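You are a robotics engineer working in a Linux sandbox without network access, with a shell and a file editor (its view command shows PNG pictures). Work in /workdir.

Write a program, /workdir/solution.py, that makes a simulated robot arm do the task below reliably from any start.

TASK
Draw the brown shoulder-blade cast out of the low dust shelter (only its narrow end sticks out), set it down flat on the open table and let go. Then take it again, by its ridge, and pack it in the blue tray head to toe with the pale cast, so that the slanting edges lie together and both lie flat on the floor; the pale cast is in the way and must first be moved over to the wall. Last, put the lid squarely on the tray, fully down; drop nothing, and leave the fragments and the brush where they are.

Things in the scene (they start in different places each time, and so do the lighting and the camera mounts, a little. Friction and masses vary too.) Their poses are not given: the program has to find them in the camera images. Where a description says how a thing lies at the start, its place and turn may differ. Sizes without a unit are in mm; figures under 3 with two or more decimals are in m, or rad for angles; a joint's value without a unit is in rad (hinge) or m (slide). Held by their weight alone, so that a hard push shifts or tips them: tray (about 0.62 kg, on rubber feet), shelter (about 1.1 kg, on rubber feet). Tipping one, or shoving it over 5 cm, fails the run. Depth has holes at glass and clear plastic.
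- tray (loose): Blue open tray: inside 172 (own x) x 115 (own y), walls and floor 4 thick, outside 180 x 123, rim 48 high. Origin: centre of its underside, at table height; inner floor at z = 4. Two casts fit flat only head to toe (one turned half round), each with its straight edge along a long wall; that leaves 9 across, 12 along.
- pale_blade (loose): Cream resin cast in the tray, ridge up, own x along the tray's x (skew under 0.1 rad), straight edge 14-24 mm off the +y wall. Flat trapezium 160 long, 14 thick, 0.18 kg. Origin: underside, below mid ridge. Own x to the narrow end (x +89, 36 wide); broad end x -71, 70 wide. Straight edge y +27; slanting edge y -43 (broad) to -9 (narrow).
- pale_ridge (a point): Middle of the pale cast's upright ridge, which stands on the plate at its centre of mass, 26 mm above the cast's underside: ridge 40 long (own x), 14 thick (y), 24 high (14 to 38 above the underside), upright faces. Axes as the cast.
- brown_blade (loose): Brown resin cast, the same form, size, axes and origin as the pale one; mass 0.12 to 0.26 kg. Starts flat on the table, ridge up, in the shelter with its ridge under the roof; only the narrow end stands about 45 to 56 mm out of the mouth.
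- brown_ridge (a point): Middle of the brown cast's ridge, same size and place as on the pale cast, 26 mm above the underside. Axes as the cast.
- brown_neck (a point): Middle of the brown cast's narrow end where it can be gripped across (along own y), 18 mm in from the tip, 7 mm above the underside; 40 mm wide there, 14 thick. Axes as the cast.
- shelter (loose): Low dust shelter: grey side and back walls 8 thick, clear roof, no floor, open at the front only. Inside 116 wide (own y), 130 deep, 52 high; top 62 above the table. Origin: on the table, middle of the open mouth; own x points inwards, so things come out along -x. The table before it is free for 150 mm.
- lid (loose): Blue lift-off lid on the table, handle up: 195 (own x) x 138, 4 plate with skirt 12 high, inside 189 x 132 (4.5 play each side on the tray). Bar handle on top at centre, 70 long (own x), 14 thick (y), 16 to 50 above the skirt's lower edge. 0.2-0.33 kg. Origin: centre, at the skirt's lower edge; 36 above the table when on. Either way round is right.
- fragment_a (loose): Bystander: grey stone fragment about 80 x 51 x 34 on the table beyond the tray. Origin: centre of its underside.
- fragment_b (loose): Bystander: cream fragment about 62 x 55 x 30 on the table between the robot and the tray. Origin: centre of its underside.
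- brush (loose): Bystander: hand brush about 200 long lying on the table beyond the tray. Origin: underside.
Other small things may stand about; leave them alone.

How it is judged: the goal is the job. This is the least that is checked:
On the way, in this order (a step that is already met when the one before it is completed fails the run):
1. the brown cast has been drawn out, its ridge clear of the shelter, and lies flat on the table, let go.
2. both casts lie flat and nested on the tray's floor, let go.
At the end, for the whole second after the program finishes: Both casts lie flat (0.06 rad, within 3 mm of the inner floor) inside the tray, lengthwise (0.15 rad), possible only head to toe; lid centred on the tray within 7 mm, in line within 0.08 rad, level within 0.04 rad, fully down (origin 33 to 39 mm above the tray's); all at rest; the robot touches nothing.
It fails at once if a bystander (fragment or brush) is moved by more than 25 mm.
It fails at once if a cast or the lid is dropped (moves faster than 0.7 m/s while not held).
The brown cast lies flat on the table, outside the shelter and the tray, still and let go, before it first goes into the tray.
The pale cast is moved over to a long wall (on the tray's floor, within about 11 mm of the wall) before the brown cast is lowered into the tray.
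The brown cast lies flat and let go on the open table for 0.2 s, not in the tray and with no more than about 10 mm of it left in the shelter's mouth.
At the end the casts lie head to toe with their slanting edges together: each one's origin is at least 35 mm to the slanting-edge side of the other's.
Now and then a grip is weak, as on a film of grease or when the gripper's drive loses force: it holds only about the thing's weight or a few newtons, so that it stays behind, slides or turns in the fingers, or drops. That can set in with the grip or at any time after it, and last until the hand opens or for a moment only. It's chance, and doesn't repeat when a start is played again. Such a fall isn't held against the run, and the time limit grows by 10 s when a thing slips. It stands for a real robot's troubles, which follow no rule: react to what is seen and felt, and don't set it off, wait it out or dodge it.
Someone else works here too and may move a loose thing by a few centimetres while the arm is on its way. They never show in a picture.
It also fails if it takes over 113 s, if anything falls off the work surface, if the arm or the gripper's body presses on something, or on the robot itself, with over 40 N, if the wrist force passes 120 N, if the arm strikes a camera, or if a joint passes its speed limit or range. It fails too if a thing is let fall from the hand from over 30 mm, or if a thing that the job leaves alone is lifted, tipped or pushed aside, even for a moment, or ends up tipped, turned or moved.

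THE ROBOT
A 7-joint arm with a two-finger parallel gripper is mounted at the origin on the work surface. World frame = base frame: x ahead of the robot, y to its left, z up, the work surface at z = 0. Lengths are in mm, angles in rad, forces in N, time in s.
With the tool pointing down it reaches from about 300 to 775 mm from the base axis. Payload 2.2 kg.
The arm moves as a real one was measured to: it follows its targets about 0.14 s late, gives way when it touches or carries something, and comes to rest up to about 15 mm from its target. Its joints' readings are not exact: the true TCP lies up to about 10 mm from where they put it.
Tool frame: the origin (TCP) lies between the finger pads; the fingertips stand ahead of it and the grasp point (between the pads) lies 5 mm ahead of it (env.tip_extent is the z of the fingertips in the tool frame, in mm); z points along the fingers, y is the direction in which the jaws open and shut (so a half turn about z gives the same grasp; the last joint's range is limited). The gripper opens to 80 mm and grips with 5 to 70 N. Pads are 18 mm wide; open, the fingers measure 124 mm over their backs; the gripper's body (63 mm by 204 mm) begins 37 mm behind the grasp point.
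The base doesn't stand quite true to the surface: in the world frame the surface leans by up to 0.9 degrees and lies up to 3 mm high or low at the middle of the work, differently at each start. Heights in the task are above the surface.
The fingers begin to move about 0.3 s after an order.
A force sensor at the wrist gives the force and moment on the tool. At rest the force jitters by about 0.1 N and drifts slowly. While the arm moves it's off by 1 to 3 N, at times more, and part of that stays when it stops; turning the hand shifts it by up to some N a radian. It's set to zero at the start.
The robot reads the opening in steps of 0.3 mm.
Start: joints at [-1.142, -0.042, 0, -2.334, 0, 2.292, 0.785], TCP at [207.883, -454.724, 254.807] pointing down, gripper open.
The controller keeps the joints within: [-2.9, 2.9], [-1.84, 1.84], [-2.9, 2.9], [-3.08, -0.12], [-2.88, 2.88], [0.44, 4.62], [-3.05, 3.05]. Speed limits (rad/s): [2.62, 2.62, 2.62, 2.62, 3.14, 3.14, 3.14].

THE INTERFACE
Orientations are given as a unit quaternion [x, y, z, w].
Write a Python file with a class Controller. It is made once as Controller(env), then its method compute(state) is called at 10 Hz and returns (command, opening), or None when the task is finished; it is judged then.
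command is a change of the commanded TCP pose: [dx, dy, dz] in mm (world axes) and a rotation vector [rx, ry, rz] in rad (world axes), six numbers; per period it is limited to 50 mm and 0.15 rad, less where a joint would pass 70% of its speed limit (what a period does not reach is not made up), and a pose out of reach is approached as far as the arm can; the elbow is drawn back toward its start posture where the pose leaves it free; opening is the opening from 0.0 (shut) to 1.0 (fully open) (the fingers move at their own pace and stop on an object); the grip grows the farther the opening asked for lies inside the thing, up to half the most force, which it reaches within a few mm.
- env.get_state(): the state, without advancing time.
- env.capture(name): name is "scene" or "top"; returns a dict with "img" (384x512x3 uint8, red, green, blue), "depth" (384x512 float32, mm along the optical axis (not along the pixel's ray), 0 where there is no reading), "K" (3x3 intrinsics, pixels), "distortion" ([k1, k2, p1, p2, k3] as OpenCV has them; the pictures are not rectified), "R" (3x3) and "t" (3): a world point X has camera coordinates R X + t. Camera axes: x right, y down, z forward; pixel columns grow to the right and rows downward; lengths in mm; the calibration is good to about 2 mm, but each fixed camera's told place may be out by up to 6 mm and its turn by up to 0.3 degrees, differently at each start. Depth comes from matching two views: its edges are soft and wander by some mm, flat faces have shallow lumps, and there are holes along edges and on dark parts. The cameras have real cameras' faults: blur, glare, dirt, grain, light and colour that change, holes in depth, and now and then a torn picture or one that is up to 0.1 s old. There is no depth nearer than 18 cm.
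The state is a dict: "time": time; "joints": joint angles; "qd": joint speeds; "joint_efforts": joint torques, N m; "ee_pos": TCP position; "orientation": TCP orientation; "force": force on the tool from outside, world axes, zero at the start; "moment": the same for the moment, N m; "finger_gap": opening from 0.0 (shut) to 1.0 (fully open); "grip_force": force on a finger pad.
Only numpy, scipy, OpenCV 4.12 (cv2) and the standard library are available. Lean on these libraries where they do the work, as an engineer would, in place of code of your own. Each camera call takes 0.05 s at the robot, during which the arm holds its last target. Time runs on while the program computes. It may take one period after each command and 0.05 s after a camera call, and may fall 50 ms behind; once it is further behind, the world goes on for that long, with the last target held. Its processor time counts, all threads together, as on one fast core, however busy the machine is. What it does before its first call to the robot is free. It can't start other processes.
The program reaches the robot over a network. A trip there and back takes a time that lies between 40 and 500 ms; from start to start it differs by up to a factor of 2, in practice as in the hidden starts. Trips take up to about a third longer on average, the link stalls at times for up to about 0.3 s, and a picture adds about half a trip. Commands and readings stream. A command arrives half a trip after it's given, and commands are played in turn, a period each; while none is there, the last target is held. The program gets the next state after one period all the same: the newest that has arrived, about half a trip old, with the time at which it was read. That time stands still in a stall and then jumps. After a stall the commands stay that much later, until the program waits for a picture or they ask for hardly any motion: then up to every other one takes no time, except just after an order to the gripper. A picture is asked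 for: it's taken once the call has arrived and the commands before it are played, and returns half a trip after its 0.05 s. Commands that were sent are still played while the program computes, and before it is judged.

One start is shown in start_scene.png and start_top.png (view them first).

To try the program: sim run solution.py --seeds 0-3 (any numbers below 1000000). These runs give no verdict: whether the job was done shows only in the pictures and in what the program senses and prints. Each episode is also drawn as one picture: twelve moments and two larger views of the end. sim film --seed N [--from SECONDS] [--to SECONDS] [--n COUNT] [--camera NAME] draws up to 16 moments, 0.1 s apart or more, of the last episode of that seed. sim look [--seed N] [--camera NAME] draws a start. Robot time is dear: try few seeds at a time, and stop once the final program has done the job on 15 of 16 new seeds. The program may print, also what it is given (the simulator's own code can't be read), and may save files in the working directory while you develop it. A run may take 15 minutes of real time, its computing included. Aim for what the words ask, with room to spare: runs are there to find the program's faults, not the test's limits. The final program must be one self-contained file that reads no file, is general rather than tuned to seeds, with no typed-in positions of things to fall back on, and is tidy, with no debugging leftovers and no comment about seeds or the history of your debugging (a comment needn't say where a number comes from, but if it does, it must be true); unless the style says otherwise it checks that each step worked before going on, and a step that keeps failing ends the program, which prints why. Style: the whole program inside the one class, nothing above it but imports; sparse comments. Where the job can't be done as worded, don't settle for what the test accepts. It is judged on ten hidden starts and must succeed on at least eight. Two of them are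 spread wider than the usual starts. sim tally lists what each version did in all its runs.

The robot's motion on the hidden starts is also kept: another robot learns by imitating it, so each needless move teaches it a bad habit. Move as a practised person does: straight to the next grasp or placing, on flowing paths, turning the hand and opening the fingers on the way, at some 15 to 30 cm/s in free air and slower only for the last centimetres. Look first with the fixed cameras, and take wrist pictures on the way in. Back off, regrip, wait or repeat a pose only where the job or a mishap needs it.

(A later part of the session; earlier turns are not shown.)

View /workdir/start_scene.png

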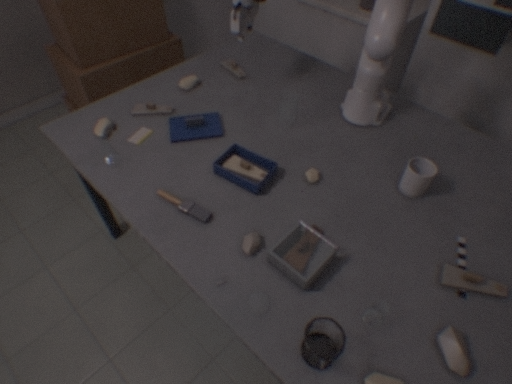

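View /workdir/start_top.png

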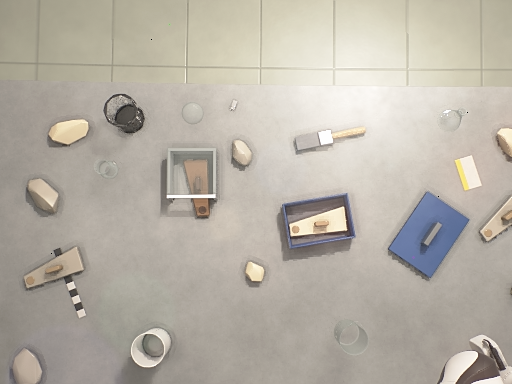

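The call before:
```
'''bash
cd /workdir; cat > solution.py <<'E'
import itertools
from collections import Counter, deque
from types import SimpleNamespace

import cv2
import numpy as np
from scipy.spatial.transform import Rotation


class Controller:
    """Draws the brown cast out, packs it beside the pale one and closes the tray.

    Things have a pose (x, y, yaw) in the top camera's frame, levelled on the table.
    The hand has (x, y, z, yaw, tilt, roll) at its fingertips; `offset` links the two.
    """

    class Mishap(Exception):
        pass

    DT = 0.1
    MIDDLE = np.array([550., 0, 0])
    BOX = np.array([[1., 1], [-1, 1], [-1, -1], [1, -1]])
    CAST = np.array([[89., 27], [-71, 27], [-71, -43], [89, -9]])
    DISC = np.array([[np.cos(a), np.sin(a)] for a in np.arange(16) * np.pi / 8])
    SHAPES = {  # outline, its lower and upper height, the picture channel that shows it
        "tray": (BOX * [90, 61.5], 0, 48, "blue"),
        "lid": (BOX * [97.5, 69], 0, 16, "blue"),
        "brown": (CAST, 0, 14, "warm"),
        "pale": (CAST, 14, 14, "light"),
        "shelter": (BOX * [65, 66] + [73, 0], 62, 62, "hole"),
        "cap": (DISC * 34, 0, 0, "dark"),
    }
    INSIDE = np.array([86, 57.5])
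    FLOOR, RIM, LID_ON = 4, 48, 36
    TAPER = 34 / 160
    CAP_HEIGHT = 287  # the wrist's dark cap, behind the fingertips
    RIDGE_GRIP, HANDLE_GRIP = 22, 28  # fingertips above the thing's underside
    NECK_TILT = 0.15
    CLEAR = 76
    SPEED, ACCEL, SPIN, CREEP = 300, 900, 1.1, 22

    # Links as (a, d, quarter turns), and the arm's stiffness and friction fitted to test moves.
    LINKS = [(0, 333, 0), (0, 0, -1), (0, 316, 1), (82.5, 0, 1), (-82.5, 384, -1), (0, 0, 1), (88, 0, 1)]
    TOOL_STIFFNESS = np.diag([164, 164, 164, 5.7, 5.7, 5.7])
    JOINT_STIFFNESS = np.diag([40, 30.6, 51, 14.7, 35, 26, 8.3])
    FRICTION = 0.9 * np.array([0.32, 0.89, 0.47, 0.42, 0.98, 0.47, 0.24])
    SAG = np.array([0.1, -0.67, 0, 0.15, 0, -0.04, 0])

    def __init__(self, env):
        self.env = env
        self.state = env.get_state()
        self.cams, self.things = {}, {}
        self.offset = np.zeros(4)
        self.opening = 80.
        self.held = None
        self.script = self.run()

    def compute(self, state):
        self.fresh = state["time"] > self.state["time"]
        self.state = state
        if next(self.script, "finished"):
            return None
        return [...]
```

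```text
0 0.22 0.02 [0.99 0.99 0.99 0.93 0.99] [68. 60. 26. 26. 15.] [-4.33  0.17] [-125.06  -11.07    0.  ] 4 1.3 -0.1 [ 0.   -0.01] 4.9 [0.02 0.02]
1 0.19 0.02 [0.99 0.99 0.99 0.81 0.99] [68. 60. 26. 26. 15.] [ 3.25 -4.96] [-122.02    6.27    0.  ] 4 1.3 0.1 [0.02 0.01] 3.6 [0.03 0.05]
2 0.20 0.02 [0.99 0.99 0.99 0.9  0.93] [68. 60. 26. 26. 15.] [ 0.75 -1.46] [-120.44   22.78    0.  ] 4 1.3 -0.3 [0.02 0.01] 5.9 [ 0.02 -0.01]
3 0.20 0.02 [0.99 0.99 0.99 0.8  0.99] [68. 60. 26. 25. 15.] [-5.58  1.46] [-117.8   -60.52    0.7 ] 9 1.3 -0.0 [-0.   -0.01] 2.7 [0.02 0.03]
4 0.18 0.02 [0.99 0.99 0.99 0.93 0.99] [68. 60. 26. 26. 15.] [0.17 2.33] [-126.39   17.22    0.  ] 4 1.3 -0.1 [ 0.01 -0.01] 2.6 [ 0.   -0.06]
5 0.18 0.02 [0.99 0.99 0.99 0.94 0.99] [68. 60. 26. 26. 15.] [ 0.62 -0.19] [-126.28   16.72    0.  ] 4 1.3 -1.9 [-0.    0.01] 2.8 [0.02 0.06]
6 0.18 0.02 [0.99 0.99 0.99 0.93 0.99] [68. 60. 26. 26. 15.] [2.38 1.58] [-121.59    9.3    -0.1 ] 9 1.3 0.5 [0. 0.] 4.3 [0.01 0.01]
7 0.18 0.02 [0.99 0.99 0.99 0.71 0.91] [68. 60. 26. 22. 15.] [ 1.17 -0.38] [-124.51    6.46    0.  ] 4 1.3 0.0 [0.01 0.  ] 4.4 [0.01 0.05]
8 0.18 0.02 [0.99 0.99 0.99 0.92 0.99] [68. 60. 26. 26. 15.] [-2.33  2.33] [-125.91  -16.75    0.  ] 4 1.3 0.3 [-0.01 -0.01] 6.5 [ 0.   -0.04]
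9 0.18 0.02 [0.99 0.99 0.68 0.72 0.99] [68. 60. 25. 24. 15.] [-5.58  0.62] [-123.26  -20.29    0.  ] 4 1.3 -1.1 [ 0.   -0.02] 3.5 [-0.   -0.09]
10 0.19 0.02 [0.99 0.99 0.97 0.94 0.99] [68. 60. 26. 26. 15.] [0.33 1.58] [-125.61  -17.45    0.  ] 4 1.3 -1.0 [-0.   -0.04] 2.4 [-0.02  0.04]
11 0.19 0.02 [0.99 0.99 0.99 0.62 0.97] [68. 60. 26. 19. 14.] [ 1.62 -2.83] [-121.71   18.59    0.  ] 4 1.3 -0.4 [-0.01 -0.01] 4.5 [0.02 0.02]
12 0.17 0.02 [0.99 0.99 0.99 0.92 0.99] [68. 60. 26. 26. 15.] [-1.21 -2.75] [-126.51   20.85    0.  ] 4 1.3 -0.1 [-0.    0.02] 2.3 [-0.01  0.02]
13 0.19 0.02 [0.99 0.99 0.99 0.79 0.99] [68. 60. 26. 25. 15.] [-4.83 -1.58] [-117.23   24.13    0.  ] 4 1.3 -1.1 [-0.01  0.04] 2.5 [-0.01 -0.01]
14 0.18 0.02 [0.99 0.99 0.99 0.9  0.99] [68. 60. 26. 26. 15.] [ 1.08 -0.62] [-123.65  -10.87    0.  ] 4 1.3 -0.2 [0.   0.01] 3.7 [-0.03  0.  ]
15 0.19 0.02 [0.99 0.99 0.99 0.92 0.99] [68. 60. 26. 26. 15.] [-1.71 -2.29] [-119.92    7.74    0.  ] 9 1.3 -0.1 [0.01 0.  ] 3.8 [0.01 0.  ]
16 0.18 0.02 [0.99 0.99 0.99 0.91 0.99] [68. 60. 26. 26. 15.] [1.5  6.69] [-113.52  -56.31    0.2 ] 4 1.3 -0.2 [-0.    0.04] 3.0 [0.   0.02]
17 0.19 0.02 [0.99 0.99 0.99 0.93 0.99] [68. 60. 26. 26. 15.] [ 5.08 -4.08] [-124.73   -5.02    0.  ] 4 1.3 1.2 [ 0.01 -0.04] 1.8 [-0.03 -0.08]
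18 0.18 0.02 [0.99 0.99 0.99 0.93 0.99] [68. 60. 26. 26. 15.] [-1.5   0.17] [-125.66   -3.53    0.  ] 4 1.3 0.1 [-0.01  0.02] 3.0 [0.   0.08]
19 0.18 0.02 [0.88 0.99 0.99 0.93 0.99] [56. 60. 26. 26. 15.] [-5.42 -3.  ] [-127.38   38.53   -0.5 ] 9 5 0.6 [0.01 0.01] 3.4 [-0.04 -0.08]
20 0.19 0.02 [0.99 0.99 0.99 0.89 0.99] [68. 60. 26. 26. 15.] [-0.12  0.54] [-114.76  -23.03    0.  ] 4 1.3 -0.6 [-0.    0.03] 4.8 [-0.    0.01]
21 0.19 0.02 [0.99 0.99 0.99 0.74 0.99] [68. 60. 26. 20. 15.] [-3.25 -3.96] [-117.15   18.43    0.  ] 4 1.3 0.5 [-0.  0.] 3.0 [-0.   -0.07]
22 0.19 0.02 [0.99 0.99 0.99 0.93 0.88] [68. 60. 26. 26. 13.] [-3.17  2.63] [-118.05  -15.62    0.  ] 4 1.3 -0.5 [ 0.   -0.01] 3.5 [-0.   -0.07]
23 0.19 0.02 [0.99 0.99 0.99 0.91 0.99] [68. 60. 26. 24. 15.] [-1.75  4.08] [-127.85   14.87    0.  ] 4 1.3 -0.7 [-0.  0.] 2.4 [ 0.01 -0.06]
24 0.19 0.02 [0.87 0.99 0.99 0.89 0.99] [51. 60. 26. 25. 15.] [ 3. -3.] [-119.5    20.72    0.  ] 4 1.3 -0.9 [-0.01 -0.  ] 3.0 [ 0.01 -0.09]
25 0.18 0.02 [0.99 0.99 0.99 0.93 0.99] [68. 60. 26. 26. 15.] [ 0.54 -1.13] [-125.03  -13.97    0.  ] 4 1.3 -1.6 [0.   0.01] 2.6 [-0.    0.06]
26 0.18 0.02 [0.99 0.99 0.99 0.94 0.99] [68. 60. 26. 26. 15.] [3.38 0.62] [-125.96   17.1     0.  ] 4 1.3 0.3 [-0.01  0.02] 4.5 [ 0.01 -0.03]
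27 0.19 0.02 [0.99 0.99 0.99 0.93 0.99] [68. 60. 26. 26. 15.] [-0.13  3.92] [-118.85   14.34    0.  ] 4 1.3 -0.9 [ 0.   -0.03] 3.2 [-0.01  0.06]
28 0.18 0.02 [0.99 0.99 0.99 0.92 0.99] [68. 60. 26. 26. 15.] [ 0.17 -0.29] [-121.81  -22.4     0.  ] 4 1.3 -0.8 [-0.01 -0.  ] 4.3 [-0.01  0.  ]
29 0.19 0.02 [0.99 0.99 0.99 0.91 0.99] [68. 60. 26. 26. 15.] [ 3.29 -1.08] [-123.8     5.96   -0.1 ] 4 1.3 0.2 [-0.   -0.01] 5.0 [-0.    0.03]
```

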